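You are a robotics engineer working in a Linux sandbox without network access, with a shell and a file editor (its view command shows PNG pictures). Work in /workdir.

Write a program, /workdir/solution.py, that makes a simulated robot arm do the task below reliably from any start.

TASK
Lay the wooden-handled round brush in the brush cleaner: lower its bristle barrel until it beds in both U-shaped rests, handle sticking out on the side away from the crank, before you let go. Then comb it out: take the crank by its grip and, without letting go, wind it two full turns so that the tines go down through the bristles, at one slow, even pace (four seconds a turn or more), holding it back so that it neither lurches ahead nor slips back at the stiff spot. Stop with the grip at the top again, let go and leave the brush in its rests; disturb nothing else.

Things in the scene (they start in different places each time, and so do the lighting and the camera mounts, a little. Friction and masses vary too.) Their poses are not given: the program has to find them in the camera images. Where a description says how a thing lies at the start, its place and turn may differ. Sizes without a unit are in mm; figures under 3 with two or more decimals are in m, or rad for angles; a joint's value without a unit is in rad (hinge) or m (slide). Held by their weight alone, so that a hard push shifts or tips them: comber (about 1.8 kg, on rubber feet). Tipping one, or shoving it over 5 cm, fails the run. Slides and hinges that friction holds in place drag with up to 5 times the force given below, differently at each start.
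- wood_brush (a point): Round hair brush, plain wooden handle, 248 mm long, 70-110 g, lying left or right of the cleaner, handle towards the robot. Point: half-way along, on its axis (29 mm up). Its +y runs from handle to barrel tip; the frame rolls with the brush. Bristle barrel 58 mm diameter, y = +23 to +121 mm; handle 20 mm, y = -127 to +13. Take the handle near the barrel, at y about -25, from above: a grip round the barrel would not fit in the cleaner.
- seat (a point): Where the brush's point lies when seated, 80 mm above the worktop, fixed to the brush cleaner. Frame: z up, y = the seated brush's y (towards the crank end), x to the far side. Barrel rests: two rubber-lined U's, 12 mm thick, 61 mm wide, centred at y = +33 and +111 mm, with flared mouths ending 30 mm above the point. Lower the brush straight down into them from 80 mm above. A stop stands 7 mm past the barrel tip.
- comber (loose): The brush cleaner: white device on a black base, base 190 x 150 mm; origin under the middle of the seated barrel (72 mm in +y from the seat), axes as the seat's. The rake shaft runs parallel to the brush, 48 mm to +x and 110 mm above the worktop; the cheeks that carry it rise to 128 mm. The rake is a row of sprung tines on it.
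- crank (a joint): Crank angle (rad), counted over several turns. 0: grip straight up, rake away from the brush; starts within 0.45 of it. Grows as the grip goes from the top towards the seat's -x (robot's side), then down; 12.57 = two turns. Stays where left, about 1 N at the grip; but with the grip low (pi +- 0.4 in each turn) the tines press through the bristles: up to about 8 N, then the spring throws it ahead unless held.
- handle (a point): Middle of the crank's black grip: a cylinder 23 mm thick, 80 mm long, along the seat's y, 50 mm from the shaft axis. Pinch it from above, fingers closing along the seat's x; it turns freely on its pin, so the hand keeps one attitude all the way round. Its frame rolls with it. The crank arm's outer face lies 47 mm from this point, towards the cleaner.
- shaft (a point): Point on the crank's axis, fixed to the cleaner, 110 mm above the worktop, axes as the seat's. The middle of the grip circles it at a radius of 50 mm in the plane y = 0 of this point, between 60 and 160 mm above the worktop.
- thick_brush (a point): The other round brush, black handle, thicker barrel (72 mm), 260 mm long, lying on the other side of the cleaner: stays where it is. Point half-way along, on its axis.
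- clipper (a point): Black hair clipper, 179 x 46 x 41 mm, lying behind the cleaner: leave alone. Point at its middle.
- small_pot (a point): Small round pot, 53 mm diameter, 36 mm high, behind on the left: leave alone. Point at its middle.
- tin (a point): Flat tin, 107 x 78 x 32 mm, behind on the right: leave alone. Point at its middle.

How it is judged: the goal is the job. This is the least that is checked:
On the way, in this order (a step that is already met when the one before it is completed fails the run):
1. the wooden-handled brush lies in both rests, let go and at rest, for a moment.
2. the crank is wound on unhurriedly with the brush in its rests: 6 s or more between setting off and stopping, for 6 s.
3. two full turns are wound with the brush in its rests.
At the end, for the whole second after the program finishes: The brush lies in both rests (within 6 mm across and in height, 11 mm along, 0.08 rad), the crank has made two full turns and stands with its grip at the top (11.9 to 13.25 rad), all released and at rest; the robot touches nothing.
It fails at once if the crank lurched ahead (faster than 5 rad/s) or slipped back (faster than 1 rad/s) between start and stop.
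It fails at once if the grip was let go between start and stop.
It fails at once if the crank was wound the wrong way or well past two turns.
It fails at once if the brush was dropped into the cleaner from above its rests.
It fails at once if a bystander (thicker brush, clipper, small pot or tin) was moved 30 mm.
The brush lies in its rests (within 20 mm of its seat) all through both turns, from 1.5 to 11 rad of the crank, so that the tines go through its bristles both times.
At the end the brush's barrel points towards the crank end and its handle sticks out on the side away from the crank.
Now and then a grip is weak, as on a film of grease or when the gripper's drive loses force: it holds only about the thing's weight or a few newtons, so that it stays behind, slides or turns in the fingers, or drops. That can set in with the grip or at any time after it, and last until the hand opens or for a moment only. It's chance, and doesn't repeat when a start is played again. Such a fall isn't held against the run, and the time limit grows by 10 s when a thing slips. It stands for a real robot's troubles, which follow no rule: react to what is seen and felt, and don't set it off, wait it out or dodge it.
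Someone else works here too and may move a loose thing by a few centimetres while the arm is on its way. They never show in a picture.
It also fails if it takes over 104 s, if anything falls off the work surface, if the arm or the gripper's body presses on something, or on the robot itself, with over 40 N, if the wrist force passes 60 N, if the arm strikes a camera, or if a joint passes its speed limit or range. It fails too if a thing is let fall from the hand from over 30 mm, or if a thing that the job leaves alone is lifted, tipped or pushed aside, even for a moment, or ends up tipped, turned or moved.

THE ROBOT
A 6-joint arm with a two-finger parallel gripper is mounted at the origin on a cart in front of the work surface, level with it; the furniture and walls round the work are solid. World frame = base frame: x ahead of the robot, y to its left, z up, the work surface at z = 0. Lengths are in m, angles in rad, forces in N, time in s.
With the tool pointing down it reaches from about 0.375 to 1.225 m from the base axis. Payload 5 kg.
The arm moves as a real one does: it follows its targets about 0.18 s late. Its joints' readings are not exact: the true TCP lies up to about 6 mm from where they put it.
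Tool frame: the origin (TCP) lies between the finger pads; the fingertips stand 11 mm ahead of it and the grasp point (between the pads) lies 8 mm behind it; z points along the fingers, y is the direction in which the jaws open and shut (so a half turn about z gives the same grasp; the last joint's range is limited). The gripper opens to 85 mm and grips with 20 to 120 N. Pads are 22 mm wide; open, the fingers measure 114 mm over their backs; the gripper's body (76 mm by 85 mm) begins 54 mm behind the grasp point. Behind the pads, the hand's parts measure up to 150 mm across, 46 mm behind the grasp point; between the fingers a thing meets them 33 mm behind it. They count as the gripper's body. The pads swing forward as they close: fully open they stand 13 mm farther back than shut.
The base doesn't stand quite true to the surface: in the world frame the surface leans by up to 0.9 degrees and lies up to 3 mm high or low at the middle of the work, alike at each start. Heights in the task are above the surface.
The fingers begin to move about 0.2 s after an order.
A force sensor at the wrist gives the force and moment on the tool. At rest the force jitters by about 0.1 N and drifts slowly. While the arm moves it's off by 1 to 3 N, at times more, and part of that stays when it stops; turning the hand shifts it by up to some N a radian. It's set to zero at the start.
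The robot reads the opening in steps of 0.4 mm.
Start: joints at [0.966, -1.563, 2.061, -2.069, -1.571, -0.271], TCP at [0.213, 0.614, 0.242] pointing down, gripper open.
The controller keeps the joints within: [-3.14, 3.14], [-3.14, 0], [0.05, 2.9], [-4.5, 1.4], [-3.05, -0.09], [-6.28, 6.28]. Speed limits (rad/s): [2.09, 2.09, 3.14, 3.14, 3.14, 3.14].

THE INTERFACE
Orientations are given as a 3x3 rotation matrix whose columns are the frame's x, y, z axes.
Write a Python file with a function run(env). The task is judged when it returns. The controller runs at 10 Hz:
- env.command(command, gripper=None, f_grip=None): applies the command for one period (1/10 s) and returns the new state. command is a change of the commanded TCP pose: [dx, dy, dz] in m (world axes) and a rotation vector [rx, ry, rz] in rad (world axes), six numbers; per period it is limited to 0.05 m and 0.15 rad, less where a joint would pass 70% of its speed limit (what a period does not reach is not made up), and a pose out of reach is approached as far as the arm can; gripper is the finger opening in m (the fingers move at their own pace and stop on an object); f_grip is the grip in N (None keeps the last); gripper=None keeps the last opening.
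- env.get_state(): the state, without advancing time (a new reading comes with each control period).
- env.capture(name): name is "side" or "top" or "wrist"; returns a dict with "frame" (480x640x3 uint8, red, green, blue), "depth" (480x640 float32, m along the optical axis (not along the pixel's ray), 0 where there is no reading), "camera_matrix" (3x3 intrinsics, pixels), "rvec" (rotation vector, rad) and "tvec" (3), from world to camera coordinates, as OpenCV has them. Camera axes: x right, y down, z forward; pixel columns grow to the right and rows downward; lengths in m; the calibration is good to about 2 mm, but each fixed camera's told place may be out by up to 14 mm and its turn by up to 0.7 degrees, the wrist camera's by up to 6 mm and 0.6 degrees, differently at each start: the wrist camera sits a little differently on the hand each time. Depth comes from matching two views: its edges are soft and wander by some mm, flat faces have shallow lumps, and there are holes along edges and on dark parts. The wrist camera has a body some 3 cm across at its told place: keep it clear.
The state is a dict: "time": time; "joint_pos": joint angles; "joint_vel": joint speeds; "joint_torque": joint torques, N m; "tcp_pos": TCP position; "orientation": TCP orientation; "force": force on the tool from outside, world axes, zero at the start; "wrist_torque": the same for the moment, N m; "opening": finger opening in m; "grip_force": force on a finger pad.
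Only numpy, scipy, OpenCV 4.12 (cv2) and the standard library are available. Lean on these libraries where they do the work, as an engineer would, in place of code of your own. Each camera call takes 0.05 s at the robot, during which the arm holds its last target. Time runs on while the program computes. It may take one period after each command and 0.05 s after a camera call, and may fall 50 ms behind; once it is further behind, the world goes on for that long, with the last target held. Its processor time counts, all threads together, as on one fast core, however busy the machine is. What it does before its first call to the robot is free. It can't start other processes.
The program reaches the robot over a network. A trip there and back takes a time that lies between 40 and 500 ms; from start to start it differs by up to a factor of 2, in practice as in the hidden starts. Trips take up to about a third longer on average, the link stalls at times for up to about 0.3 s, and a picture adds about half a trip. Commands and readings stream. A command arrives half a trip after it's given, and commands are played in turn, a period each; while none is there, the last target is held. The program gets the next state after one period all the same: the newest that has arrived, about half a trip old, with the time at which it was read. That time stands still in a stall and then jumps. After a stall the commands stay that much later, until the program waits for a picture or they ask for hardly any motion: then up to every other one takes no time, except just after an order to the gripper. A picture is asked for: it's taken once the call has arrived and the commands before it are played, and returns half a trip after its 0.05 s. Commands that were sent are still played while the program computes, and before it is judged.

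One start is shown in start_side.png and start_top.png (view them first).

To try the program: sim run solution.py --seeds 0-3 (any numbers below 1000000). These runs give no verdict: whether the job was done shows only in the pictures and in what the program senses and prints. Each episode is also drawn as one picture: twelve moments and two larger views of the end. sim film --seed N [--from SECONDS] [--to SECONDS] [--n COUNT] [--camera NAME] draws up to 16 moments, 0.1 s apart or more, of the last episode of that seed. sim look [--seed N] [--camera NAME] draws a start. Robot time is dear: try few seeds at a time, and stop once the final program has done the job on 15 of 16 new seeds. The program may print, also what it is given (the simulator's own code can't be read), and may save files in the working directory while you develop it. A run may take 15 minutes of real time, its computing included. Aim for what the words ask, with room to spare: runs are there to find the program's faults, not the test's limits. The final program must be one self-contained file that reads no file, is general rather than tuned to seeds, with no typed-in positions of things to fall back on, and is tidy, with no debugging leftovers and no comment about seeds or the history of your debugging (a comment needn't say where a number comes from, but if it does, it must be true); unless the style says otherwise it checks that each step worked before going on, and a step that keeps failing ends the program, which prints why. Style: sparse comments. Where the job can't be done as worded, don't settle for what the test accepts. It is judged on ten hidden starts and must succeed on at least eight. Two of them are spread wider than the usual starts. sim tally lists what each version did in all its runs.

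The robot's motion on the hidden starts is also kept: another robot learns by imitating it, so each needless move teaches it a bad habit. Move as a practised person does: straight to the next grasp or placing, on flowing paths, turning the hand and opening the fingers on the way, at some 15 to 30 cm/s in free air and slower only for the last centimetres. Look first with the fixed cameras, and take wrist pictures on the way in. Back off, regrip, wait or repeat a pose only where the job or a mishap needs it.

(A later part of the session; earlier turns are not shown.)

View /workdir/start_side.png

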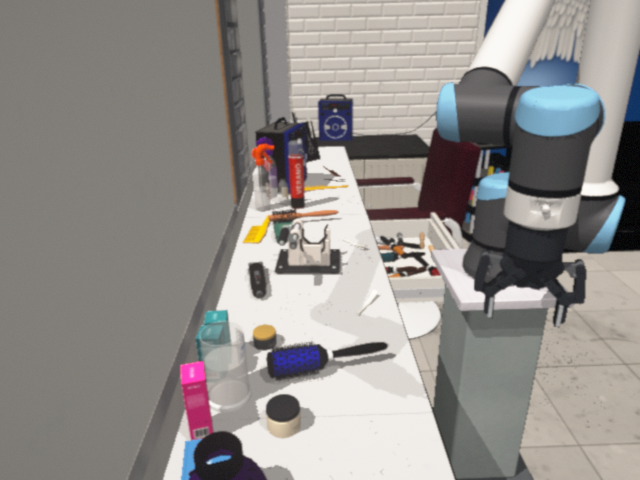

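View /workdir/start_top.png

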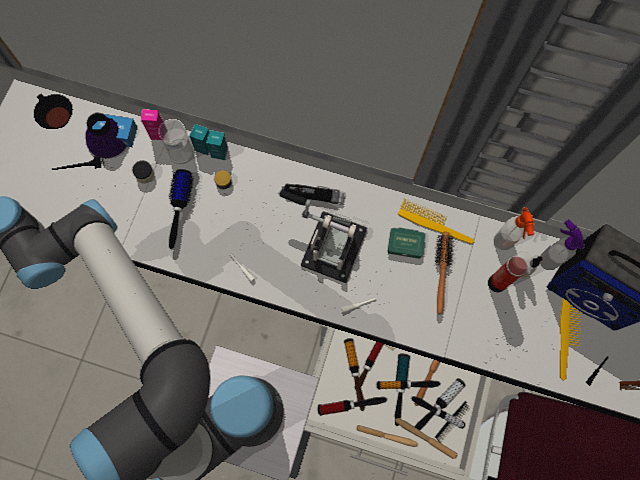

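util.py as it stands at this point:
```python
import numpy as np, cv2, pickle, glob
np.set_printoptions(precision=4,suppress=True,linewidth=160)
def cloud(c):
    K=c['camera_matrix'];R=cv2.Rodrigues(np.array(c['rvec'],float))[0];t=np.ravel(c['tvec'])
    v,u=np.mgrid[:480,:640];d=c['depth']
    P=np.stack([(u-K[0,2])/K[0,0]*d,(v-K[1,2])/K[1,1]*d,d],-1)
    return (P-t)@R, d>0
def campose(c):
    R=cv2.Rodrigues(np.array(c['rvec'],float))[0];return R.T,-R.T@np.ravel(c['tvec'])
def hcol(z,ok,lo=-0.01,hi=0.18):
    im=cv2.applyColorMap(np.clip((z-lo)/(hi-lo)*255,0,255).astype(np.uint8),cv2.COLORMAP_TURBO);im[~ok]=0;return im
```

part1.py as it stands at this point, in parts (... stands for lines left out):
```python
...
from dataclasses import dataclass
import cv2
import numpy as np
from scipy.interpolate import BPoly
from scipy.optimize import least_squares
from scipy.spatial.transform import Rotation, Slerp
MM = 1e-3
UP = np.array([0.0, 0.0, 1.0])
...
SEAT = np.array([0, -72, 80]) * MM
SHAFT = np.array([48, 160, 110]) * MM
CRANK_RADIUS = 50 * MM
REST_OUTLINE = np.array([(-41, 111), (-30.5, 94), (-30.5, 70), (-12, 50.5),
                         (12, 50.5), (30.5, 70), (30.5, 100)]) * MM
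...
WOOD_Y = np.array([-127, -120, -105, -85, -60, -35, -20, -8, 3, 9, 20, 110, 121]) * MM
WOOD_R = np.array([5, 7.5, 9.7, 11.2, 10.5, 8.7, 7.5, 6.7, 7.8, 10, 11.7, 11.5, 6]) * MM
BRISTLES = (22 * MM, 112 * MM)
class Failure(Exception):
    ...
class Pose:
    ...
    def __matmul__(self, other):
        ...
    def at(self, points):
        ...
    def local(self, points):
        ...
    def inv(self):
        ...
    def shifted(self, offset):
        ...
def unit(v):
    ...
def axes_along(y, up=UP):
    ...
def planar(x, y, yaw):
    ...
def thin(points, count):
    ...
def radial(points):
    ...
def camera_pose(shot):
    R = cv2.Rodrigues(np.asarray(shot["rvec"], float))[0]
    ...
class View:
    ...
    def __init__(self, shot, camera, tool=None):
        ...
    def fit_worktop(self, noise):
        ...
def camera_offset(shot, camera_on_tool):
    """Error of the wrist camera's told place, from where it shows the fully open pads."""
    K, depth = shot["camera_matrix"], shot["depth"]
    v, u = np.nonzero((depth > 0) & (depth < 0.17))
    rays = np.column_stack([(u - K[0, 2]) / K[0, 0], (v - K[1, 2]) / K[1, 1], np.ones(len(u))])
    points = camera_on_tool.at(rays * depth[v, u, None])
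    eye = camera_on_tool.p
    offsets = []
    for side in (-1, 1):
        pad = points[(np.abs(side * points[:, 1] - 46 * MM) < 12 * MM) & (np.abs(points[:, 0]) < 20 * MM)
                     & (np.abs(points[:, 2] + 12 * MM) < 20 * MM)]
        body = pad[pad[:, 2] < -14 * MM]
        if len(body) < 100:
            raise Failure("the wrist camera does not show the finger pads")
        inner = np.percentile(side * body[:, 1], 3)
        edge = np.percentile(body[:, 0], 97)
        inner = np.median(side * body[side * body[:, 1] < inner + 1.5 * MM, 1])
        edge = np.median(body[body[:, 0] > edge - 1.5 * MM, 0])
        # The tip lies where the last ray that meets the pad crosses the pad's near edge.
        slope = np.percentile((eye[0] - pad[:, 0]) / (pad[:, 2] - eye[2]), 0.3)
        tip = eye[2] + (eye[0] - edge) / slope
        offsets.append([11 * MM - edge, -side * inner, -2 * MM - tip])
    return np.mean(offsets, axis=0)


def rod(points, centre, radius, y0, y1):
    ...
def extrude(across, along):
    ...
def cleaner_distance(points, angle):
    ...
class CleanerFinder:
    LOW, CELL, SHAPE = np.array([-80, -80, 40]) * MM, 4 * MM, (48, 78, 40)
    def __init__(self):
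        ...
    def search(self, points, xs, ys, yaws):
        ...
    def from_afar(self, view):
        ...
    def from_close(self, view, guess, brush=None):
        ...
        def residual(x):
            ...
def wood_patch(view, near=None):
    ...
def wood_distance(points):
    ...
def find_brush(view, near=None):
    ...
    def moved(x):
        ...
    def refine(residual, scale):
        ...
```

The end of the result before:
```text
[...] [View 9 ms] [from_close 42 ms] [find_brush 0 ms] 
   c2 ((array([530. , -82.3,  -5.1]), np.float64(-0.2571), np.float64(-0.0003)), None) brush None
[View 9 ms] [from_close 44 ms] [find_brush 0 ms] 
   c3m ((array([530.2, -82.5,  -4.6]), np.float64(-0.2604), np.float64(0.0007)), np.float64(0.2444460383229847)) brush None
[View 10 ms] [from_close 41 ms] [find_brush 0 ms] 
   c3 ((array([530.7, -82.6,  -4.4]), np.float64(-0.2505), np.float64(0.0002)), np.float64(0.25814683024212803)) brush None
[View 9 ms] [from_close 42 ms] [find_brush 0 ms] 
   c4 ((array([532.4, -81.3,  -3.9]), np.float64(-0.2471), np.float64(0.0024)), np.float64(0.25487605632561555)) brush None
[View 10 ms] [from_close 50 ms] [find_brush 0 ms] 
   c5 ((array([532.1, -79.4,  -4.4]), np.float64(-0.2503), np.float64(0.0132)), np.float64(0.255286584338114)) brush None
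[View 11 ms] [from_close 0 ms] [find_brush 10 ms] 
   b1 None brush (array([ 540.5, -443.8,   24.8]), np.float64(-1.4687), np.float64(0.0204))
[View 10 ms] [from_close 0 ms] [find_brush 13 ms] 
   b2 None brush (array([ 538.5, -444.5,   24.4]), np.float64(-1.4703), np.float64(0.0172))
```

```bash
cd /workdir; sed -i 's/-2 \* MM - tip/-7 * MM - tip/' part1.py
cat > part2.py <<'E'


# -------------------------------------------------------------------- motion

PERIOD = 0.1
HAND = np.array([[0.0, 1, 0], [1, 0, 0], [0, 0, -1]])  # tool axes for a pinch from above on a rod along y
CARRY_HEIGHT = 0.225
HANDLE_GRASP = Pose(HAND, np.array([0, -27, -8]) * MM)
GRIP_GRASP = np.array([0, 2, -6]) * MM
WIDE = 0.06
TURN_TIME = 6.5


def curve(*controls):
    return BPoly(np.array(controls)[:, None], [0, 1])(np.linspace(0, 1, 80))


class Arm:
    def __init__(self, env):
        self.env = env
        self.state = env.get_state()
        self.target = Pose(self.state["orientation"], self.state["tcp_pos"])
        shot = env.capture("wrist")
        self.told_mount = self.target.inv() @ camera_pose(shot)
        self.mount = self.told_mount.shifted(camera_offset(shot, self.told_mount))

    def look(self):
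        shot = self.env.capture("wrist")
        self.state = self.env.get_state()
        tool = camera_pose(shot) @ self.told_mount.inv()
        return View(shot, tool @ self.mount, tool)

    def overview(self):
        shot = self.env.capture("top")
        return View(shot, camera_pose(shot))

    def step(self, pose=None, opening=None, force=None):
        pose = pose or self.target
        turn = Rotation.from_matrix(pose.R @ self.target.R.T).as_rotvec()
        self.state = self.env.command(np.r_[pose.p - self.target.p, turn], opening, force)
        self.target = pose

    def move(self, path, R, speed=0.28, turned=1.0, landing=0.0, opening=None, stop=None):
        """Follow a path of points, the turn to R done after the share `turned` of the time.

        The last `landing` metres go slowly. Returns False if `stop` ended the move.
        """
        s = np.r_[0, np.cumsum(np.linalg.norm(np.diff(path, axis=0), axis=1) + 1e-9)]
        grid = np.linspace(0, s[-1], 300)
        left = s[-1] - grid
        v = np.minimum.reduce([np.full_like(grid, speed), np.sqrt(1.2 * grid), np.sqrt(1.0 * left),
                               np.sqrt(0.035 ** 2 + 0.8 * np.maximum(left - landing, 0))])
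        t = np.r_[0, np.cumsum(2 * np.diff(grid) / (v[1:] + v[:-1]))]
        ends = Rotation.from_matrix([self.target.R, R])
        count = int(np.ceil(max(t[-1] / PERIOD, (ends[1] * ends[0].inv()).magnitude() / 0.085 / turned)))
        share = np.arange(1, count + 1) / count
        along = np.interp(share * t[-1], t, grid)
        points = np.column_stack([np.interp(along, s, axis) for axis in np.transpose(path)])
        u = np.minimum(share / turned, 1)
        for point, attitude in zip(points, Slerp([0, 1], ends)(np.clip(u * u * (3 - 2 * u), 0, 1)).as_matrix()):
            self.step(Pose(attitude, point), opening)
            opening = None
            if stop and stop():
                return False
        return True

    def descend(self, goal, straight, up=UP, **options):
        """Swing in over the goal and come straight down on it for the last `straight` metres."""
        here = self.target.p
        drop = max((here - goal.p) @ up, straight)
        over = goal.p + straight * up
        path = np.vstack([curve(here, goal.p + (0.8 * drop + 0.2 * straight) * up, over), goal.p])
        return self.move(path, goal.R, **options)

    def pressed(self, limit):
        """A test that turns true when the wrist force has changed by `limit` from now."""
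        rest = self.state["force"]
        return lambda: np.linalg.norm(self.state["force"] - rest) > limit

    def pinch(self, force):
        """Close the fingers; returns the opening at which they stop."""
        self.step(opening=0.0, force=force)
        for _ in range(30):
            if self.state["grip_force"] > 0.3 * force or self.state["opening"] < 0.005:
                break
            self.step()
        return self.state["opening"]

    def release(self, opening):
        held = self.state["opening"]
        self.step(opening=opening)
        for _ in range(20):
            if self.state["opening"] > min(held + 0.004, opening - 0.002):
                return
            self.step()
        raise Failure("the fingers do not open")


def show(tag, pose):
    print(tag, np.round(pose.p * 1000, 1), np.round([np.arctan2(-pose.R[0, 1], pose.R[1, 1]), pose.R[2, 1]], 3))


def run(env):
    finder = CleanerFinder()
    arm = Arm(env)
    print("offset", np.round((arm.mount.p - arm.told_mount.p) * 1000, 1))
    view = arm.overview()
    cleaner, brush = finder.from_afar(view), find_brush(view)
    show("cleaner", cleaner); show("brush", brush)
    brush = Pose(axes_along(brush.R[:, 1] * [1, 1, 0]), np.r_[brush.p[:2], 0.029])
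    hover = (brush @ HANDLE_GRASP).shifted(0.1 * UP)
    here = arm.target.p
    far = np.linalg.norm(hover.p - here)
    arm.move(curve(here, here + (hover.p - here) * [0.4, 0.4, 0] + [0.15 * far, 0, 0.02 * far],
                   hover.p + (here - hover.p) * [0.15, 0.15, 0] + [0, 0, 0.17 * far], hover.p), hover.R, opening=WIDE)
    brush = find_brush(arm.look(), brush.p); show("brush", brush)
    arm.descend(brush @ HANDLE_GRASP, 0.04, turned=0.5, landing=0.008)
    print(arm.pinch(50))
    hover = Pose(cleaner.R @ HAND, cleaner.at([-0.035, -0.085, 0]) * [1, 1, 0] + CARRY_HEIGHT * UP)
    here = arm.target.p
    arm.move(curve(here, here + 0.2 * UP, hover.p + (here - hover.p) * [0.6, 0.6, 0] + 0.02 * UP, hover.p), hover.R)
    view = arm.look()
    brush = find_brush(view, view.tool.p); held = view.tool.inv() @ brush
    show("held", HANDLE_GRASP @ held)
    cleaner, _ = finder.from_close(view, cleaner, brush); show("cleaner", cleaner)
    goal = cleaner @ Pose(np.eye(3), SEAT + [0, -0.001, 0.001]) @ held.inv()
    up = cleaner.R[:, 2]
    arm.descend(goal, 0.08, up, turned=0.4, landing=0.015, speed=0.18)
    for k in range(6):
        arm.step()
    for k in range(10):
        arm.step(arm.target.shifted(-0.0004 * up))
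    for k in range(4):
        arm.step()
    arm.look()
    arm.release(WIDE)
    hover = Pose(cleaner.R @ HAND, cleaner.at([0.04, 0.05, CARRY_HEIGHT]))
    here = arm.target.p
    arm.move(curve(here, here + 0.14 * up, hover.p - 0.11 * cleaner.R[:, 1], hover.p), hover.R)
    view = arm.look()
    brush = find_brush(view, cleaner.at(SEAT))
    cleaner, angle = finder.from_close(view, cleaner, cleaner @ Pose(np.eye(3), SEAT)); show("cleaner", cleaner)
    show("seated", (cleaner.inv() @ brush).shifted(-SEAT)); print(angle)

    def at(a):
        return cleaner @ Pose(HAND, SHAFT + GRIP_GRASP + CRANK_RADIUS * np.array([-np.sin(a), 0, np.cos(a)]))
    arm.descend(at(angle), 0.03, up, turned=0.5, landing=0.008, opening=0.05)
    print(arm.pinch(40))
    for k in range(4):
        arm.step()
    count = int((4 * np.pi - angle) / (2 * np.pi) * TURN_TIME / PERIOD) + 5
    pace = np.minimum(np.minimum(np.arange(count) + 1, count - np.arange(count)), 6)
    for a in angle + (4 * np.pi - angle) * np.cumsum(pace) / pace.sum():
        arm.step(at(a))
    arm.step(); arm.step()
    arm.release(WIDE)
    here = arm.target.p
    arm.move(curve(here, here + 0.07 * up), arm.target.R)
    cleaner, angle = finder.from_close(arm.look(), cleaner, cleaner @ Pose(np.eye(3), SEAT)); show("cleaner", cleaner); print(angle)
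E
cat > wrap.py <<'E'


_run = run
def run(env):
    import pickle, time, traceback
    class W:
        log = []
        def get_state(s): return env.get_state()
        def capture(s, n):
            c = env.capture(n); s.log.append(('cap', n, c, env.get_state())); return c
        def command(s, c, gripper=None, f_grip=None):
            st = env.command(c, gripper, f_grip); s.log.append(('cmd', np.array(c), gripper, st)); return st
    w = W(); s0 = env.get_state()
    try: _run(w)
    except Exception: print(traceback.format_exc())
    name = '/workdir/data/run_%d.pkl' % (time.time_ns() // 1000 % 10**10)
    print(name)
    pickle.dump((s0, w.log), open(name, 'wb'))
E
cat > tr.py <<'E'
from util import *
import sys
s0,L=pickle.load(open(sys.argv[1],'rb'));p=s0['tcp_pos'].copy();a=float(sys.argv[2]);b=float(sys.argv[3]);st=int(sys.argv[4]) if len(sys.argv)>4 else 1
np.set_printoptions(precision=1,floatmode='fixed',sign=' ')
for i,e in enumerate(L):
    s=e[3]
    if e[0]=='cmd': p+=e[1][:3]
    if not a<=s['time']<=b: continue
    if e[0]=='cap': print('%.2f cap'%s['time'],e[1]);continue
    if i%st==0 or e[2] is not None: print('%.2f'%s['time'],p*1000,s['tcp_pos']*1000,'F',s['force'],'M',s['wrist_torque']*100,'o %.1f g %.0f'%(s['opening']*1000,s['grip_force']),'' if e[2] is None else e[2])
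E
cat part1.py part2.py wrap.py > dev.py; sim run dev.py --seeds 0
```

```text
seed 0: ran (34.57 s, 0.62 s of it while the program computed)
  peaks (forces smoothed over 0.04 s; joint_speed as a share of its limit): {'wrist_N': 14.93, 'joint_speed': 0.31}
  printed:
    offset [ 3.9 -2.4  2.8]
    cleaner [539. -82.   0.] [-0.19  0.  ]
    brush [ 531.9 -447.2   35.1] [-1.484  0.032]
    brush [ 537.5 -444.3   29.7] [-1.469  0.017]
    0.019450000000000002
    held [-0.1  1.  -0.9] [ 0.    -0.009]
    cleaner [ 5.293e+02 -8.170e+01  3.000e-01] [-0.257  0.001]
    cleaner [531.3 -81.2   0.9] [-0.246  0.004]
    seated [-1.5  0.6  1. ] [-0.013  0.007]
    0.2520596338692923
    0.021784
    cleaner [532.  -80.3   1.1] [-0.244  0.005]
    -0.0069845722052219155
    /workdir/data/run_4519417211.pkl
seed 0 drawn, picture: /workdir/pics/film_7_0.png
1 run
```

View /workdir/pics/film_7_0.png

```bash
cd /workdir; python3 tr.py data/run_4519417211.pkl 5 19.5; python3 tr.py data/run_4519417211.pkl 19.5 35 2
```

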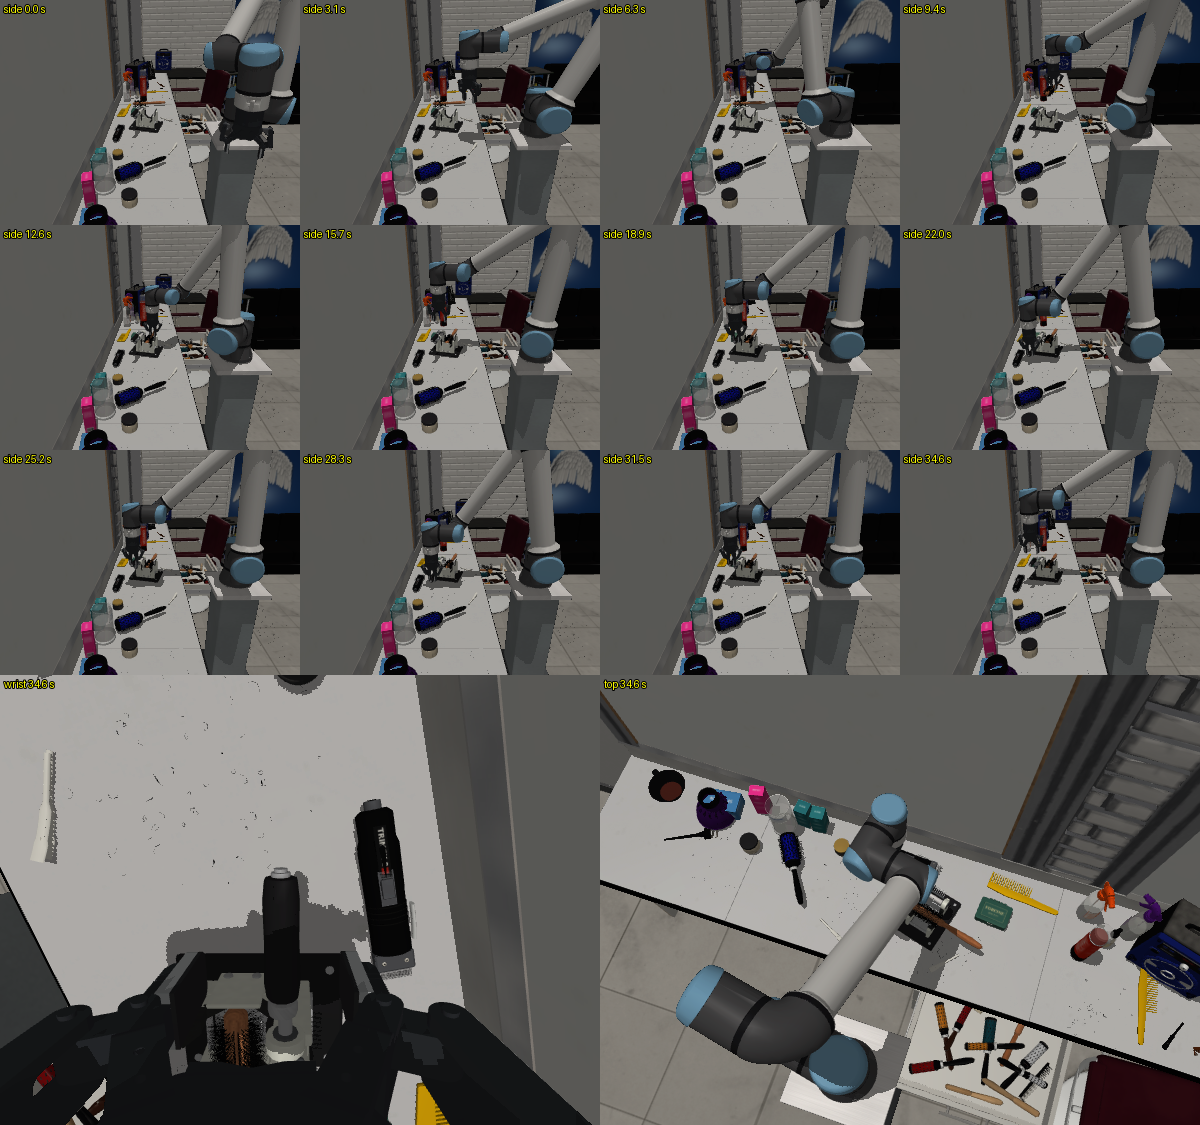

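```text
5.07 [ 499.2 -424.4  146.5] [ 491.8 -371.0  183.1] F [ 3.7 -4.3 -1.8] M [-18.4 -13.0  -3.1] o 59.9 g 0 
5.17 [ 501.5 -435.4  136.2] [ 494.6 -392.3  170.1] F [ 2.5 -5.6 -1.7] M [-19.5 -11.6  -2.6] o 59.9 g 0 
5.26 [ 503.3 -443.2  128.2] [ 497.0 -408.7  158.4] F [ 3.8 -4.6  0.3] M [-21.9 -12.0  -3.5] o 59.9 g 0 
5.37 [ 504.4 -447.5  123.3] [ 499.6 -424.2  145.9] F [ 3.1 -3.6 -0.0] M [-20.2 -13.7  -2.4] o 59.9 g 0 
5.47 [ 505.0 -449.5  121.0] [ 501.6 -434.8  136.2] F [ 2.8 -3.7 -0.3] M [-19.7 -12.4  -4.7] o 59.9 g 0 
5.67 cap wrist
5.77 [ 506.0 -449.1  118.4] [ 504.6 -448.3  122.2] F [ 3.7 -3.4 -0.1] M [-16.1 -11.7  -2.1] o 59.9 g 0 
5.86 [ 508.0 -448.2  110.4] [ 504.8 -449.0  121.4] F [ 3.5 -3.1  0.1] M [-14.7 -10.5  -3.4] o 59.9 g 0 
5.97 [ 509.7 -447.5   96.5] [ 505.5 -449.2  119.9] F [ 3.8 -3.4  1.2] M [-13.6 -10.3  -2.8] o 59.9 g 0 
6.08 [ 510.6 -447.1   77.5] [ 506.9 -448.9  114.9] F [ 3.4 -2.5  1.1] M [-12.9 -10.6  -3.4] o 59.9 g 0 
6.17 [ 510.8 -447.0   60.1] [ 508.5 -448.4  105.3] F [ 2.8 -3.5  2.2] M [-14.0 -10.7  -3.9] o 59.9 g 0 
6.27 [ 510.8 -447.0   46.5] [ 509.7 -448.0   92.2] F [ 2.2 -3.8  0.5] M [-14.0 -12.1  -3.8] o 59.9 g 0 
6.36 [ 510.8 -447.0   36.5] [ 510.4 -447.6   77.1] F [ 3.3 -3.6  0.1] M [-14.5 -10.8  -3.2] o 59.9 g 0 
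6.47 [ 510.8 -447.0   30.3] [ 510.7 -447.4   60.3] F [ 2.5 -3.7 -0.4] M [-12.1  -7.0  -4.5] o 59.9 g 0 
6.57 [ 510.8 -447.0   26.8] [ 510.8 -447.2   47.4] F [ 2.4 -4.1 -0.7] M [-12.5  -9.2  -3.2] o 59.9 g 0 
6.66 [ 510.8 -447.0   23.4] [ 510.8 -447.1   38.6] F [ 4.6 -3.0 -0.4] M [-12.3  -7.3  -3.6] o 59.9 g 0 
6.77 [ 510.8 -447.0   21.2] [ 510.8 -447.0   31.6] F [ 3.3 -3.4 -0.4] M [-14.2  -6.0  -3.2] o 59.9 g 0 
6.88 [ 510.8 -447.0   21.2] [ 510.8 -447.0   26.8] F [ 3.6 -3.2  0.5] M [-12.1  -8.4  -5.6] o 59.9 g 0 0.0
6.97 [ 510.8 -447.0   21.2] [ 510.8 -447.0   23.7] F [ 3.3 -3.1  0.2] M [-13.0  -7.6  -5.2] o 59.9 g 0 
7.07 [ 510.8 -447.0   21.2] [ 510.8 -447.0   22.2] F [ 3.2 -3.2  0.1] M [-14.5  -6.8  -4.1] o 59.9 g 0 
7.17 [ 510.8 -447.0   21.2] [ 510.8 -447.0   21.6] F [ 3.4 -2.8  0.4] M [-13.0  -8.3  -3.0] o 49.4 g 0 
7.28 [ 510.8 -447.0   21.2] [ 510.8 -447.0   21.3] F [ 3.5 -3.0 -0.2] M [-14.1  -8.9  -3.0] o 33.1 g 0 
7.37 [ 510.8 -447.0   21.2] [ 510.8 -447.0   21.3] F [ 3.2 -4.3  0.6] M [-47.6  -4.9 -14.8] o 19.5 g 16 
7.47 [ 510.8 -447.0   24.2] [ 510.8 -447.1   21.3] F [ 3.2 -2.7  1.2] M [-2.7 -1.3 -2.4] o 18.3 g 49 
7.57 [ 510.8 -446.9   32.9] [ 510.8 -447.1   21.4] F [ 4.0 -3.0  0.2] M [-15.4 -18.7  -5.4] o 18.3 g 49 
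7.67 [ 510.8 -446.3   47.4] [ 510.7 -446.9   22.9] F [ 2.9 -3.0 -1.6] M [-14.3   0.6  -3.7] o 18.3 g 49 
7.78 [ 510.6 -444.7   67.7] [ 510.7 -446.7   27.9] F [ 3.2 -2.7 -1.7] M [-14.3  -0.8  -4.1] o 18.3 g 49 
7.87 [ 510.3 -440.8   93.3] [ 510.7 -446.5   37.0] F [ 3.6 -2.8 -1.1] M [-14.4  -0.8  -4.7] o 18.3 g 49 
7.97 [ 509.8 -434.0  120.0] [ 510.7 -445.6   52.1] F [ 3.3 -2.8 -1.5] M [-15.9  -1.7  -1.8] o 18.3 g 49 
8.07 [ 509.0 -423.8  145.6] [ 510.6 -443.5   72.5] F [ 2.4 -1.5 -1.6] M [-19.2  -1.4  -5.6] o 18.3 g 49 
8.17 [ 507.9 -409.5  169.1] [ 510.5 -439.2   96.7] F [ 1.5 -2.9 -0.5] M [-19.9  -1.7  -2.7] o 18.3 g 49 
8.27 [ 506.5 -390.9  189.3] [ 510.0 -431.9  122.1] F [ 3.7 -2.8 -1.1] M [-21.4  -2.3  -3.4] o 18.3 g 49 
8.36 [ 504.8 -368.5  205.2] [ 509.4 -422.1  144.8] F [ 2.2 -5.1 -0.1] M [-22.2  -1.8  -2.1] o 18.3 g 49 
8.47 [ 502.8 -343.6  216.6] [ 508.1 -404.7  171.1] F [ 1.1 -2.7  0.5] M [-22.7  -1.0  -3.5] o 18.3 g 49 
8.57 [ 500.8 -317.2  224.1] [ 506.7 -385.5  190.2] F [ 2.7 -2.3 -1.8] M [-20.5  -1.5  -0.2] o 18.3 g 49 
8.68 [ 498.7 -290.0  228.5] [ 505.1 -363.0  205.2] F [ 2.7 -2.5 -1.2] M [-15.7  -2.8  -1.0] o 18.3 g 49 
8.78 [ 496.6 -262.6  230.5] [ 503.2 -338.2  216.1] F [ 4.5 -1.2 -0.2] M [-12.6  -2.0  -2.1] o 18.3 g 49 
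8.88 [ 494.5 -236.2  230.7] [ 501.2 -312.0  223.4] F [ 0.8 -0.8 -1.9] M [-9.7  1.1  0.2] o 18.3 g 49 
8.97 [ 492.8 -213.4  229.8] [ 499.1 -285.1  227.7] F [ 0.7 -1.8  1.2] M [-9.4 -0.7 -1.0] o 18.3 g 49 
9.07 [ 491.3 -194.5  228.5] [ 497.2 -260.6  229.6] F [-0.4 -0.9 -0.0] M [-6.9  1.0 -0.3] o 18.3 g 49 
9.18 [ 490.2 -179.5  227.2] [ 495.0 -233.7  230.0] F [ 0.3  0.0 -0.8] M [-1.6  1.7  1.0] o 18.3 g 49 
9.27 [ 489.3 -168.4  226.1] [ 493.4 -213.7  229.4] F [ 1.2  0.3 -0.8] M [ 0.5  3.8  1.0] o 18.3 g 49 
9.38 [ 488.8 -161.3  225.3] [ 491.7 -194.0  228.2] F [-0.4  0.4 -0.3] M [ 0.9  3.5  0.4] o 18.3 g 49 
9.45 [ 488.6 -158.9  225.0] [ 490.7 -183.0  227.4] F [-0.2  0.8  0.1] M [ 1.7  2.8 -1.4] o 18.3 g 49 
9.68 cap wrist
9.84 [ 489.9 -160.9  223.4] [ 488.6 -159.6  225.0] F [-0.6  0.2 -0.4] M [-7.6  2.0 -0.0] o 18.3 g 49 
9.95 [ 493.2 -166.1  217.6] [ 488.7 -159.2  224.9] F [-0.8  0.3 -0.4] M [-4.8  6.0  1.4] o 18.3 g 49 
10.04 [ 497.2 -172.2  205.5] [ 489.3 -160.1  224.0] F [-1.1  1.1 -0.5] M [-1.0  7.0 -0.1] o 18.3 g 49 
10.15 [ 500.0 -176.4  188.8] [ 491.6 -163.5  220.2] F [-0.8  1.4 -0.5] M [-2.9  8.3  0.5] o 18.3 g 49 
10.23 [ 501.4 -178.4  171.5] [ 494.3 -167.5  213.7] F [-1.9  1.2  0.3] M [-5.4  4.3  0.6] o 18.3 g 49 
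10.33 [ 502.0 -179.0  154.0] [ 497.5 -172.3  201.6] F [ 0.2 -0.4 -0.9] M [-10.7   2.7   0.3] o 18.3 g 49 
10.44 [ 502.2 -179.1  136.5] [ 500.0 -176.1  184.9] F [-0.9  1.4 -0.3] M [-11.3   2.5   0.6] o 18.3 g 49 
10.54 [ 502.4 -179.1  119.5] [ 501.4 -178.0  168.1] F [ 1.0 -0.6  0.1] M [-13.0   3.0  -0.8] o 18.3 g 49 
10.64 [ 502.5 -179.1  105.8] [ 502.1 -178.9  150.9] F [ 0.3 -1.8 -0.6] M [-9.8  3.6 -0.4] o 18.3 g 49 
10.75 [ 502.6 -179.1   95.8] [ 502.4 -179.2  132.4] F [-0.6 -1.2  0.1] M [-9.3  3.1  0.1] o 18.3 g 49 
10.84 [ 502.7 -179.1   89.6] [ 502.5 -179.2  118.3] F [-0.7 -0.7 -2.1] M [-8.9  3.5 -0.0] o 18.3 g 49 
10.95 [ 502.7 -179.2   86.1] [ 502.6 -179.2  104.9] F [ 0.6 -0.5 -1.3] M [-8.6  4.1  0.2] o 18.3 g 49 
11.04 [ 502.8 -179.2   82.7] [ 502.6 -179.1   96.6] F [-0.0 -0.3 -0.9] M [-9.3  4.8  2.0] o 18.3 g 49 
11.15 [ 502.8 -179.2   79.3] [ 502.6 -179.1   90.1] F [-0.9  0.2 -1.3] M [-8.5  6.3 -0.4] o 18.3 g 49 
11.25 [ 502.8 -179.2   75.9] [ 502.7 -179.1   85.8] F [-0.5  0.3 -0.6] M [-9.6  6.8 -1.3] o 18.3 g 49 
11.34 [ 502.9 -179.2   73.7] [ 502.7 -179.1   82.5] F [-0.7  0.3 -1.0] M [-9.0  6.1  0.0] o 18.3 g 49 
11.44 [ 502.9 -179.2   73.7] [ 502.8 -179.1   79.0] F [-0.4 -0.3 -1.6] M [-10.1   5.5  -1.2] o 18.3 g 49 
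11.54 [ 502.9 -179.2   73.7] [ 502.8 -179.1   76.2] F [-0.3 -0.1 -1.3] M [-9.1  4.0 -1.5] o 18.3 g 49 
11.64 [ 502.9 -179.2   73.7] [ 502.8 -179.1   74.6] F [-0.6 -0.0 -0.2] M [-8.7  7.8 -0.9] o 18.3 g 49 
11.75 [ 502.9 -179.2   73.7] [ 502.8 -179.1   74.0] F [-0.2 -0.2 -0.6] M [-9.9  5.1 -1.2] o 18.3 g 49 
11.84 [ 502.9 -179.2   73.7] [ 502.8 -179.1   73.8] F [-0.4  0.0 -0.7] M [-9.1  4.0  0.3] o 18.3 g 49 
11.95 [ 502.9 -179.2   73.7] [ 502.8 -179.1   73.7] F [-0.0  0.1 -0.9] M [-8.3  4.4  0.5] o 18.3 g 49 
12.04 [ 502.9 -179.2   73.3] [ 502.8 -179.1   73.7] F [-0.2  0.1 -0.7] M [-8.5  2.3  0.9] o 18.3 g 49 
12.14 [ 502.9 -179.2   72.9] [ 502.8 -179.1   73.7] F [-0.1  0.1 -0.8] M [-8.0  4.5  0.3] o 18.3 g 49 
12.25 [ 502.9 -179.2   72.5] [ 502.8 -179.1   73.5] F [-0.2  0.4 -0.7] M [-10.2   5.2  -1.3] o 18.3 g 49 
12.33 [ 502.9 -179.2   72.1] [ 502.8 -179.1   73.2] F [-0.2  0.5 -0.4] M [-10.0   5.3  -0.9] o 18.3 g 49 
12.45 [ 502.9 -179.2   71.7] [ 502.9 -179.2   72.8] F [-0.5  0.1  0.3] M [-11.7   2.1  -1.2] o 18.3 g 49 
12.54 [ 502.9 -179.2   71.3] [ 502.9 -179.2   72.5] F [-0.0  0.0  0.7] M [-9.4 -2.2 -1.9] o 18.3 g 49 
12.63 [ 502.9 -179.2   70.9] [ 503.0 -179.2   72.2] F [-0.2 -0.1  1.5] M [-13.5   0.0  -0.9] o 18.3 g 49 
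12.74 [ 502.9 -179.2   70.5] [ 503.0 -179.3   71.8] F [-0.1 -0.7  2.2] M [-18.7  -1.1  -3.1] o 18.3 g 49 
12.84 [ 502.9 -179.2   70.1] [ 503.0 -179.4   71.5] F [-0.6 -1.1  3.1] M [-25.5  13.0   1.3] o 18.3 g 49 
12.94 [ 502.9 -179.2   69.7] [ 503.1 -179.4   71.1] F [-1.4 -2.0  4.2] M [-41.8  32.1   1.7] o 18.3 g 49 
13.05 [ 502.9 -179.2   69.7] [ 503.1 -179.5   70.8] F [-2.0 -2.7  5.3] M [-50.0  47.7   3.3] o 18.3 g 49 
13.13 [ 502.9 -179.2   69.7] [ 503.1 -179.6   70.5] F [-2.8 -3.1  6.4] M [-62.4  67.2   4.8] o 18.3 g 49 
13.25 [ 502.9 -179.2   69.7] [ 503.2 -179.6   70.2] F [-3.0 -3.3  6.8] M [-64.9  70.3   4.8] o 18.3 g 49 
13.34 [ 502.9 -179.2   69.7] [ 503.2 -179.6   70.2] F [-3.3 -3.4  7.0] M [-65.2  76.0   7.7] o 18.3 g 49 
13.58 cap wrist
13.66 [ 502.9 -179.2   69.7] [ 503.2 -179.6   70.1] F [-3.3 -3.6  7.1] M [-65.5  77.5   7.3] o 18.3 g 49 0.06
13.78 [ 502.9 -179.2   69.7] [ 503.2 -179.6   70.1] F [-3.5 -3.4  7.1] M [-66.4  79.4   8.4] o 18.3 g 49 
13.88 [ 502.9 -179.2   69.7] [ 503.2 -179.6   70.1] F [-2.9 -2.7  6.1] M [-46.3  66.3   7.8] o 19.1 g 25 
13.97 [ 502.9 -179.2   69.7] [ 502.9 -179.2   69.8] F [-1.1  0.2  0.7] M [-3.7  6.0 -1.1] o 31.9 g 0 
14.08 [ 502.9 -179.2   72.7] [ 502.9 -179.2   69.7] F [-0.7  0.2  0.3] M [-3.2  3.8 -0.8] o 47.8 g 0 
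14.17 [ 502.9 -179.1   81.7] [ 502.9 -179.2   69.8] F [-0.6  0.4  0.3] M [-2.3  3.1 -1.0] o 59.1 g 0 
14.27 [ 503.3 -178.7   96.5] [ 502.8 -179.1   71.1] F [-0.7 -0.3 -0.5] M [-3.2  4.5  1.6] o 59.9 g 0 
14.38 [ 504.6 -177.6  117.3] [ 502.8 -179.0   76.1] F [-0.3 -0.6 -0.5] M [-2.7  4.4  1.0] o 59.9 g 0 
14.48 [ 508.1 -174.6  143.4] [ 503.1 -178.9   87.0] F [-0.8  0.5 -0.5] M [-4.8  6.9  1.7] o 59.9 g 0 
14.58 [ 514.7 -168.3  169.8] [ 504.1 -178.2  102.9] F [-0.0  0.1 -1.9] M [-7.6  7.5  0.9] o 59.9 g 0 
14.68 [ 524.8 -156.9  193.0] [ 506.3 -176.7  122.1] F [-0.9 -0.2 -0.8] M [-7.9  9.2 -0.3] o 59.9 g 0 
14.78 [ 537.8 -139.0  209.8] [ 510.9 -172.9  146.1] F [-0.6 -1.0  1.8] M [-10.8   9.5  -0.0] o 59.9 g 0 
14.88 [ 550.5 -117.1  219.1] [ 519.1 -164.6  172.2] F [-1.7 -2.1 -0.7] M [-14.2   9.1  -1.4] o 59.9 g 0 
14.98 [560.3 -96.2 223.1] [ 529.5 -151.6  192.8] F [-1.7 -0.4  0.1] M [-13.0   7.2   1.0] o 59.9 g 0 
15.08 [567.4 -78.2 224.8] [ 541.1 -133.9  207.7] F [-1.1  1.0  1.1] M [-6.8  2.8 -1.8] o 59.9 g 0 
15.18 [572.3 -63.6 225.5] [ 551.9 -114.0  216.8] F [ 0.0  1.4  0.6] M [-0.6 -1.8  1.5] o 59.9 g 0 
15.27 [575.6 -52.6 225.7] [559.4 -97.8 221.0] F [-0.0  0.6  0.1] M [ 5.3 -1.3 -0.7] o 59.9 g 0 
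15.38 [577.6 -45.5 225.7] [567.4 -77.7 224.0] F [ 0.0 -0.3  0.5] M [ 4.9  0.2  0.9] o 59.9 g 0 
15.47 [578.2 -43.1 225.7] [571.8 -64.9 225.0] F [-0.2  0.4  0.3] M [ 6.8 -0.3 -0.3] o 59.9 g 0 
15.68 cap wrist
15.85 [578.9 -40.2 225.5] [578.0 -43.9 225.7] F [-0.6  0.3  0.1] M [ 1.3  2.8  2.0] o 59.9 g 0 0.05
15.96 [580.8 -31.4 224.8] [578.2 -43.1 225.7] F [-0.5  0.2 -0.1] M [-2.5  3.5  0.3] o 59.9 g 0 
16.04 [584.1 -16.9 223.2] [578.6 -41.4 225.6] F [-0.1 -1.0  0.2] M [-11.3   4.7   0.1] o 59.9 g 0 
16.13 [ 588.6    3.4  220.4] [579.7 -36.8 225.2] F [-0.4 -0.8 -0.4] M [-12.3   5.9  -0.6] o 50.6 g 0 
16.25 [ 594.1   27.9  215.0] [582.5 -25.0 224.0] F [-0.2 -1.7  0.2] M [-12.0   5.7   0.5] o 50.2 g 0 
16.36 [ 598.9   48.8  207.2] [586.5  -8.0 221.8] F [ 0.3 -1.8 -0.1] M [-10.5   4.9  -0.3] o 50.2 g 0 
16.40 [ 602.2   63.3  195.8] [588.3  -0.2 220.4] F [-1.8 -1.1  0.9] M [-3.9  1.4  0.4] o 50.2 g 0 
16.56 [ 603.2   67.1  181.7] [ 595.5   31.2  212.4] F [-1.1 -0.1  0.1] M [ 2.8  0.8  0.3] o 50.2 g 0 
16.64 [ 603.4   67.1  170.8] [ 598.9   45.9  205.4] F [ 0.0  1.4  0.9] M [14.2 -1.8 -0.2] o 50.2 g 0 
16.74 [ 603.4   67.1  163.9] [ 601.5   57.9  194.3] F [-0.2  1.7  0.2] M [11.6 -0.0  0.1] o 50.2 g 0 
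16.85 [ 603.5   67.1  160.1] [ 602.8   63.9  181.5] F [ 0.0  0.2  0.2] M [ 5.1  3.1  1.5] o 50.2 g 0 
16.94 [ 603.5   67.0  156.6] [ 603.1   65.9  172.6] F [-0.3 -0.2 -0.8] M [-0.8 -0.1 -0.3] o 50.2 g 0 
17.04 [ 603.5   67.0  154.4] [ 603.3   66.6  165.7] F [-0.4 -0.3  0.6] M [ 1.2  3.5 -1.1] o 50.2 g 0 
17.15 [ 603.5   67.0  154.4] [ 603.4   66.9  160.5] F [-0.8  0.5  0.4] M [-0.6  3.1  1.9] o 50.2 g 0 0.0
17.25 [ 603.5   67.0  154.4] [ 603.5   67.0  157.2] F [-0.7 -0.0  0.0] M [-1.6  3.6  0.2] o 50.2 g 0 
17.34 [ 603.5   67.0  154.4] [ 603.5   67.0  155.5] F [-0.4 -0.1 -0.3] M [-1.1  3.6 -0.6] o 50.2 g 0 
17.46 [ 603.5   67.0  154.4] [ 603.5   67.0  154.7] F [-0.5 -0.1 -0.2] M [-1.8  3.4  1.4] o 38.1 g 0 
17.56 [ 603.5   67.0  154.4] [ 603.6   67.0  154.5] F [ 3.0 -0.4 -0.4] M [-12.1 -90.3  -2.3] o 23.0 g 2 
17.66 [ 603.5   67.0  154.4] [ 603.7   67.0  154.6] F [ 0.2  0.4  1.2] M [ 10.4 -20.5 -14.8] o 21.8 g 39 
17.75 [ 603.5   67.0  154.4] [ 603.7   67.0  154.5] F [ 0.1  0.4  1.2] M [ 10.6 -17.0 -15.8] o 21.8 g 39 
17.86 [ 603.5   67.0  154.4] [ 603.7   67.0  154.5] F [ 0.1  0.5  1.2] M [ 10.9 -17.1 -15.6] o 21.8 g 39 
17.95 [ 603.5   67.0  154.4] [ 603.7   67.0  154.5] F [ 0.0  0.5  1.3] M [ 11.0 -16.0 -14.1] o 21.8 g 39 
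18.06 [ 603.5   67.0  154.4] [ 603.7   67.0  154.5] F [ 0.1  0.4  1.2] M [ 12.3 -14.8 -17.7] o 21.8 g 39 
18.16 [ 602.8   67.2  154.1] [ 603.7   67.0  154.5] F [ 0.1  0.4  1.5] M [ 11.7 -16.3 -16.0] o 21.8 g 39 
18.25 [ 601.3   67.6  153.7] [ 603.7   67.0  154.5] F [ 0.2  0.3  1.5] M [  9.8 -23.7 -16.3] o 21.8 g 39 
18.35 [ 599.1   68.2  152.9] [ 603.5   67.1  154.5] F [ 2.6 -0.3  1.1] M [ -4.5 -77.2 -11.2] o 21.8 g 39 
18.38 [ 596.2   68.9  151.6] [ 603.4   67.1  154.5] F [ 2.6 -0.0  1.2] M [ -3.8 -78.6 -10.2] o 21.8 g 39 
18.54 [ 592.7   69.8  149.8] [ 601.3   67.7  153.8] F [ 2.7  0.5  0.7] M [  6.3 -87.3 -11.3] o 21.8 g 39 
18.65 [ 588.7   70.8  147.3] [ 599.7   68.1  153.2] F [ 3.3  0.9 -0.9] M [  10.0 -101.3  -10.3] o 21.8 g 39 
18.75 [ 584.9   71.8  144.3] [ 597.6   68.6  152.3] F [ 4.0  0.6 -0.9] M [  16.9 -115.4   -9.9] o 21.8 g 39 
18.86 [ 581.5   72.6  141.1] [ 594.4   69.4  150.7] F [ 4.6  1.9 -1.4] M [  30.5 -126.7   -6.1] o 21.8 g 39 
18.95 [ 578.4   73.4  137.4] [ 591.2   70.3  148.7] F [ 4.8  1.9 -1.4] M [  37.2 -131.9   -1.6] o 21.8 g 39 
19.06 [ 575.6   74.1  133.5] [ 587.3   71.3  145.9] F [ 4.8  1.5 -0.8] M [  42.6 -142.3    2.3] o 21.8 g 39 
19.15 [ 573.2   74.8  129.3] [ 584.1   72.1  143.1] F [ 4.7  1.4 -0.5] M [  49.1 -144.0    4.8] o 21.8 g 39 
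19.26 [ 571.3   75.3  124.9] [ 580.6   73.0  139.4] F [ 4.6  2.2 -0.6] M [  54.7 -156.1    7.5] o 21.8 g 39 
19.35 [ 569.7   75.7  120.4] [ 578.0   73.7  136.0] F [ 5.2  2.0 -1.0] M [  59.9 -153.0    8.6] o 21.8 g 39 
19.45 [ 568.6   76.0  115.7] [ 575.4   74.4  132.0] F [ 4.9  3.1  0.7] M [  62.5 -153.4    8.3] o 21.8 g 39 
19.66 [ 567.7   76.2  106.0] [ 571.4   75.5  123.1] F [ 5.9  3.8  1.2] M [  78.3 -178.3   14.0] o 21.8 g 39 
19.85 [ 568.6   76.0   96.4] [ 569.4   76.1  114.2] F [ 5.8  3.1  1.4] M [  87.6 -179.8   13.9] o 21.8 g 39 
20.06 [ 571.3   75.4   87.1] [ 569.0   76.2  104.2] F [ 6.3  4.0  2.4] M [ 103.4 -176.2   12.7] o 21.8 g 39 
20.24 [ 575.7   74.3   78.6] [ 570.2   75.9   95.5] F [ 5.1  3.6  3.8] M [  96.1 -162.5    9.7] o 21.8 g 39 
20.45 [ 581.7   72.9   71.0] [ 573.3   75.2   86.1] F [ 4.3  3.8  4.7] M [  83.0 -136.3    8.3] o 21.8 g 40 
20.66 [ 588.9   71.1   64.8] [ 578.2   74.0   77.4] F [ 3.8  2.8  5.0] M [  73.6 -106.1    7.8] o 21.8 g 40 
20.85 [ 597.1   69.0   60.2] [ 584.0   72.5   70.5] F [ 2.4  2.2  6.7] M [ 60.2 -73.3   4.7] o 21.8 g 40 
21.03 [ 606.0   66.8   57.2] [ 590.6   70.8   65.0] F [ 0.6  2.0  6.3] M [ 42.5 -37.5   4.6] o 21.8 g 40 
21.25 [ 615.4   64.5   56.1] [ 599.5   68.5   60.1] F [-0.1  1.0  6.7] M [ 17.9   9.7   0.7] o 21.8 g 40 
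21.46 [ 624.7   62.1   56.9] [ 608.2   66.3   57.2] F [-9.3  3.0 10.0] M [ 62.5 232.8 -13.5] o 21.8 g 40 
21.66 [ 633.8   59.8   59.5] [ 617.3   63.9   56.4] F [-8.7  0.7  7.2] M [-10.0 222.2  -8.3] o 21.8 g 40 
21.84 [ 642.1   57.7   63.8] [ 625.8   61.7   57.3] F [-4.9 -1.8  3.6] M [-66.2 142.8  -2.1] o 21.8 g 40 
22.04 [ 649.6   55.8   69.8] [ 634.8   59.3   60.2] F [-2.9 -3.7 -1.0] M [-106.7   63.6    1.9] o 21.8 g 39 
22.15 [ 655.7   54.2   77.1] [ 639.1   58.2   62.2] F [-3.7 -4.0 -4.2] M [-117.9   90.1    0.9] o 21.8 g 39 
22.46 [ 660.4   53.0   85.5] [ 650.3   55.4   70.7] F [-0.1 -2.5 -6.3] M [-83.8  -8.2  11.1] o 21.8 g 39 
22.66 [ 663.4   52.2   94.6] [ 655.0   54.3   76.5] F [ 0.7 -1.6 -6.1] M [-49.7 -40.9  16.8] o 21.8 g 39 
22.85 [ 664.7   51.9  104.2] [ 659.5   53.2   84.2] F [ 2.6 -0.5 -6.0] M [-31.7 -69.1  23.4] o 21.8 g 39 
23.05 [ 664.1   52.0  113.9] [ 662.9   52.3   93.3] F [ 2.1 -1.0 -4.2] M [-21.6 -89.9  24.6] o 21.8 g 39 
23.23 [ 661.7   52.5  123.2] [ 664.4   51.9  102.1] F [ 3.3 -0.1 -4.0] M [ -19.2 -108.6   25.7] o 21.8 g 39 
23.44 [ 657.7   53.5  132.0] [ 664.3   51.9  112.3] F [ 4.0  0.0 -3.3] M [ -17.7 -124.8   29.3] o 21.8 g 40 
23.65 [ 652.0   54.9  139.7] [ 662.2   52.5  122.2] F [ 4.5 -0.3 -2.6] M [  -7.7 -144.8   26.8] o 21.8 g 40 
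23.81 [ 645.1   56.6  146.2] [ 659.4   53.2  129.3] F [ 6.1  0.4 -1.7] M [  -2.7 -157.0   27.1] o 21.8 g 40 
24.03 [ 637.0   58.6  151.2] [ 653.7   54.6  138.4] F [ 5.2  0.6 -0.5] M [   5.3 -161.6   28.0] o 21.8 g 40 
24.06 [ 628.2   60.8  154.5] [ 652.9   54.8  139.4] F [ 5.4  0.7 -0.8] M [   4.6 -161.3   26.8] o 21.8 g 40 
24.45 [ 618.9   63.2  156.0] [ 639.5   58.2  150.7] F [ 4.8  1.0  2.3] M [  28.7 -153.5   26.3] o 21.8 g 40 
24.66 [ 609.5   65.5  155.6] [ 631.7   60.1  154.2] F [ 5.1  2.7  4.2] M [  49.9 -151.0   23.8] o 21.8 g 40 
24.86 [ 600.4   67.8  153.4] [ 622.9   62.4  156.3] F [ 5.3  3.2  5.7] M [  74.4 -137.8   24.5] o 21.8 g 40 
25.03 [ 591.9   70.0  149.4] [ 614.8   64.5  156.6] F [ 4.2  4.0  6.8] M [ 100.2 -111.7   22.7] o 21.8 g 41 
25.24 [ 584.2   71.9  143.7] [ 605.1   67.0  155.2] F [  2.6   4.3  10.3] M [138.4 -62.4  19.5] o 21.8 g 41 
25.45 [ 577.8   73.6  136.7] [ 595.9   69.4  151.7] F [-0.8  7.2 11.6] M [ 183.5   10.5   15.7] o 21.8 g 41 
25.65 [ 572.8   74.9  128.5] [ 587.7   71.5  146.5] F [-3.6  8.6 11.9] M [ 221.9   86.9    9.5] o 21.8 g 41 
25.85 [ 569.5   75.8  119.4] [ 580.5   73.4  139.6] F [-5.0  8.9 10.2] M [ 243.5  131.5    9.2] o 21.8 g 41 
26.05 [ 567.8   76.2  109.9] [ 574.8   74.9  131.6] F [-4.7  8.9  7.0] M [ 245.6  108.1   11.7] o 21.8 g 41 
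26.26 [ 568.0   76.2  100.2] [ 570.6   75.9  122.5] F [-2.6  9.2  4.4] M [ 244.4   60.0   15.1] o 21.8 g 40 
26.46 [ 570.1   75.7   90.8] [ 568.5   76.5  113.1] F [-0.8  9.2  3.2] M [ 244.0   15.2   14.1] o 21.8 g 40 
26.64 [ 573.8   74.8   81.9] [ 568.2   76.7  104.3] F [-0.0  9.9  2.8] M [244.6 -16.3  18.7] o 21.8 g 40 
26.86 [ 579.1   73.5   73.9] [ 569.7   76.3   94.1] F [-0.1  8.9  2.6] M [230.6 -35.5  17.8] o 21.8 g 40 
26.92 [ 585.8   71.8   67.1] [ 570.4   76.1   91.4] F [ 1.0  8.9  2.4] M [222.8 -38.6  18.3] o 21.8 g 40 
27.25 [ 593.7   69.9   61.8] [ 577.5   74.4   77.2] F [ 1.2  7.7  2.6] M [212.3 -41.2  19.9] o 21.8 g 40 
27.46 [ 602.4   67.7   58.2] [ 583.9   72.8   69.7] F [ 0.6  7.9  3.8] M [203.2 -34.3  20.4] o 21.8 g 40 
27.65 [ 611.6   65.4   56.3] [ 591.0   71.0   64.1] F [ 0.1  7.2  4.1] M [190.9 -21.2  15.7] o 21.8 g 40 
27.85 [ 621.0   63.0   56.3] [ 599.4   68.9   59.8] F [-1.0  6.8  4.5] M [178.9  -2.2  15.1] o 21.8 g 40 
28.04 [ 630.2   60.7   58.2] [ 607.6   66.8   57.2] F [-7.4  7.6 10.6] M [ 197.3  200.5    2.9] o 21.8 g 41 
28.26 [ 638.9   58.5   61.9] [ 617.6   64.2   56.4] F [-7.5  6.3  7.2] M [ 159.1  170.2    8.1] o 21.8 g 41 
28.42 [ 646.7   56.5   67.2] [ 625.0   62.3   57.2] F [-4.9  4.9  5.6] M [ 128.6  100.1   13.5] o 21.8 g 40 
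28.42 [ 653.4   54.8   74.0] [ 625.0   62.3   57.2] F [-4.9  4.9  5.6] M [ 128.6  100.1   13.5] o 21.8 g 40 
28.86 [ 658.7   53.5   82.0] [ 643.6   57.5   65.2] F [-4.6  3.2  0.7] M [  84.1  105.6   11.1] o 21.8 g 40 
29.04 [ 662.4   52.5   90.9] [ 650.1   55.8   70.8] F [-2.8  2.6 -2.0] M [ 62.8  68.3  15.8] o 21.8 g 40 
29.25 [ 664.4   52.0  100.3] [ 656.3   54.2   78.6] F [-1.0  1.3 -4.1] M [ 34.6   7.6  18.9] o 21.8 g 40 
29.45 [ 664.5   51.9  110.0] [ 660.7   53.0   87.3] F [ 1.1  0.6 -4.4] M [ 11.2 -42.9  21.9] o 21.8 g 39 
29.65 [ 662.9   52.3  119.6] [ 663.5   52.2   96.6] F [ 2.7  0.2 -5.4] M [ -6.3 -84.2  25.2] o 21.8 g 39 
29.85 [ 659.5   53.1  128.6] [ 664.6   51.9  106.4] F [ 4.2  0.1 -4.5] M [ -17.3 -112.6   24.9] o 21.8 g 40 
30.06 [ 654.5   54.3  136.8] [ 663.7   52.1  116.5] F [ 4.5 -0.7 -2.8] M [ -17.1 -135.9   26.2] o 21.8 g 40 
30.15 [ 648.0   55.9  143.8] [ 662.6   52.4  120.8] F [ 4.5 -0.3 -2.1] M [  -9.4 -144.2   26.9] o 21.8 g 40 
30.46 [ 640.3   57.8  149.4] [ 656.6   53.9  134.4] F [ 5.7 -0.1 -1.0] M [   3.1 -158.5   27.3] o 21.8 g 40 
30.66 [ 631.8   59.9  153.4] [ 650.7   55.3  141.9] F [ 5.5  0.4  0.6] M [   8.6 -164.7   29.7] o 21.8 g 40 
30.85 [ 623.4   62.0  155.5] [ 643.9   57.0  147.8] F [ 5.8  1.6  1.8] M [  20.5 -162.3   27.5] o 21.8 g 40 
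31.05 [ 618.0   63.4  156.0] [ 635.8   59.1  152.5] F [ 5.5  1.9  2.9] M [  38.1 -157.7   27.3] o 21.8 g 40 
31.26 [ 615.6   64.0  156.1] [ 627.1   61.3  155.5] F [ 5.0  3.2  4.0] M [  58.5 -140.6   23.0] o 21.8 g 40 
31.46 [ 615.6   64.0  156.1] [ 620.7   63.0  156.6] F [ 3.8  3.4  5.8] M [  76.0 -124.8   21.0] o 21.8 g 40 
31.55 [ 615.6   64.0  156.1] [ 618.8   63.5  156.7] F [ 4.1  3.3  5.9] M [  79.7 -118.1   22.8] o 21.8 g 40 0.06
31.65 [ 615.6   64.0  156.1] [ 617.4   63.8  156.8] F [ 3.9  3.4  5.8] M [  83.0 -115.7   23.5] o 21.8 g 40 
31.82 [ 615.6   64.0  156.1] [ 616.6   64.0  156.8] F [ 4.1  3.6  5.8] M [  84.3 -113.6   24.3] o 21.8 g 40 
32.05 [ 615.6   64.0  156.1] [ 615.6   64.0  156.1] F [-0.3  0.2  0.2] M [-0.4  2.6  1.6] o 49.8 g 0 
32.26 [ 615.5   64.0  166.2] [ 615.6   64.0  156.1] F [-0.2  0.3  0.2] M [ 1.3  2.1 -1.6] o 59.9 g 0 
32.46 [ 615.2   64.1  194.7] [ 615.5   64.0  158.0] F [-0.7  0.5 -0.0] M [-2.2  4.2 -1.6] o 59.9 g 0 
32.65 [ 614.9   64.1  217.7] [ 615.4   64.0  171.5] F [-0.1 -0.4 -0.6] M [-1.2  3.0 -0.6] o 59.9 g 0 
32.86 [ 614.9   64.1  226.1] [ 615.4   64.0  198.5] F [-0.3 -0.3 -0.2] M [-0.2  6.6 -0.2] o 59.9 g 0 
33.14 cap wrist
```

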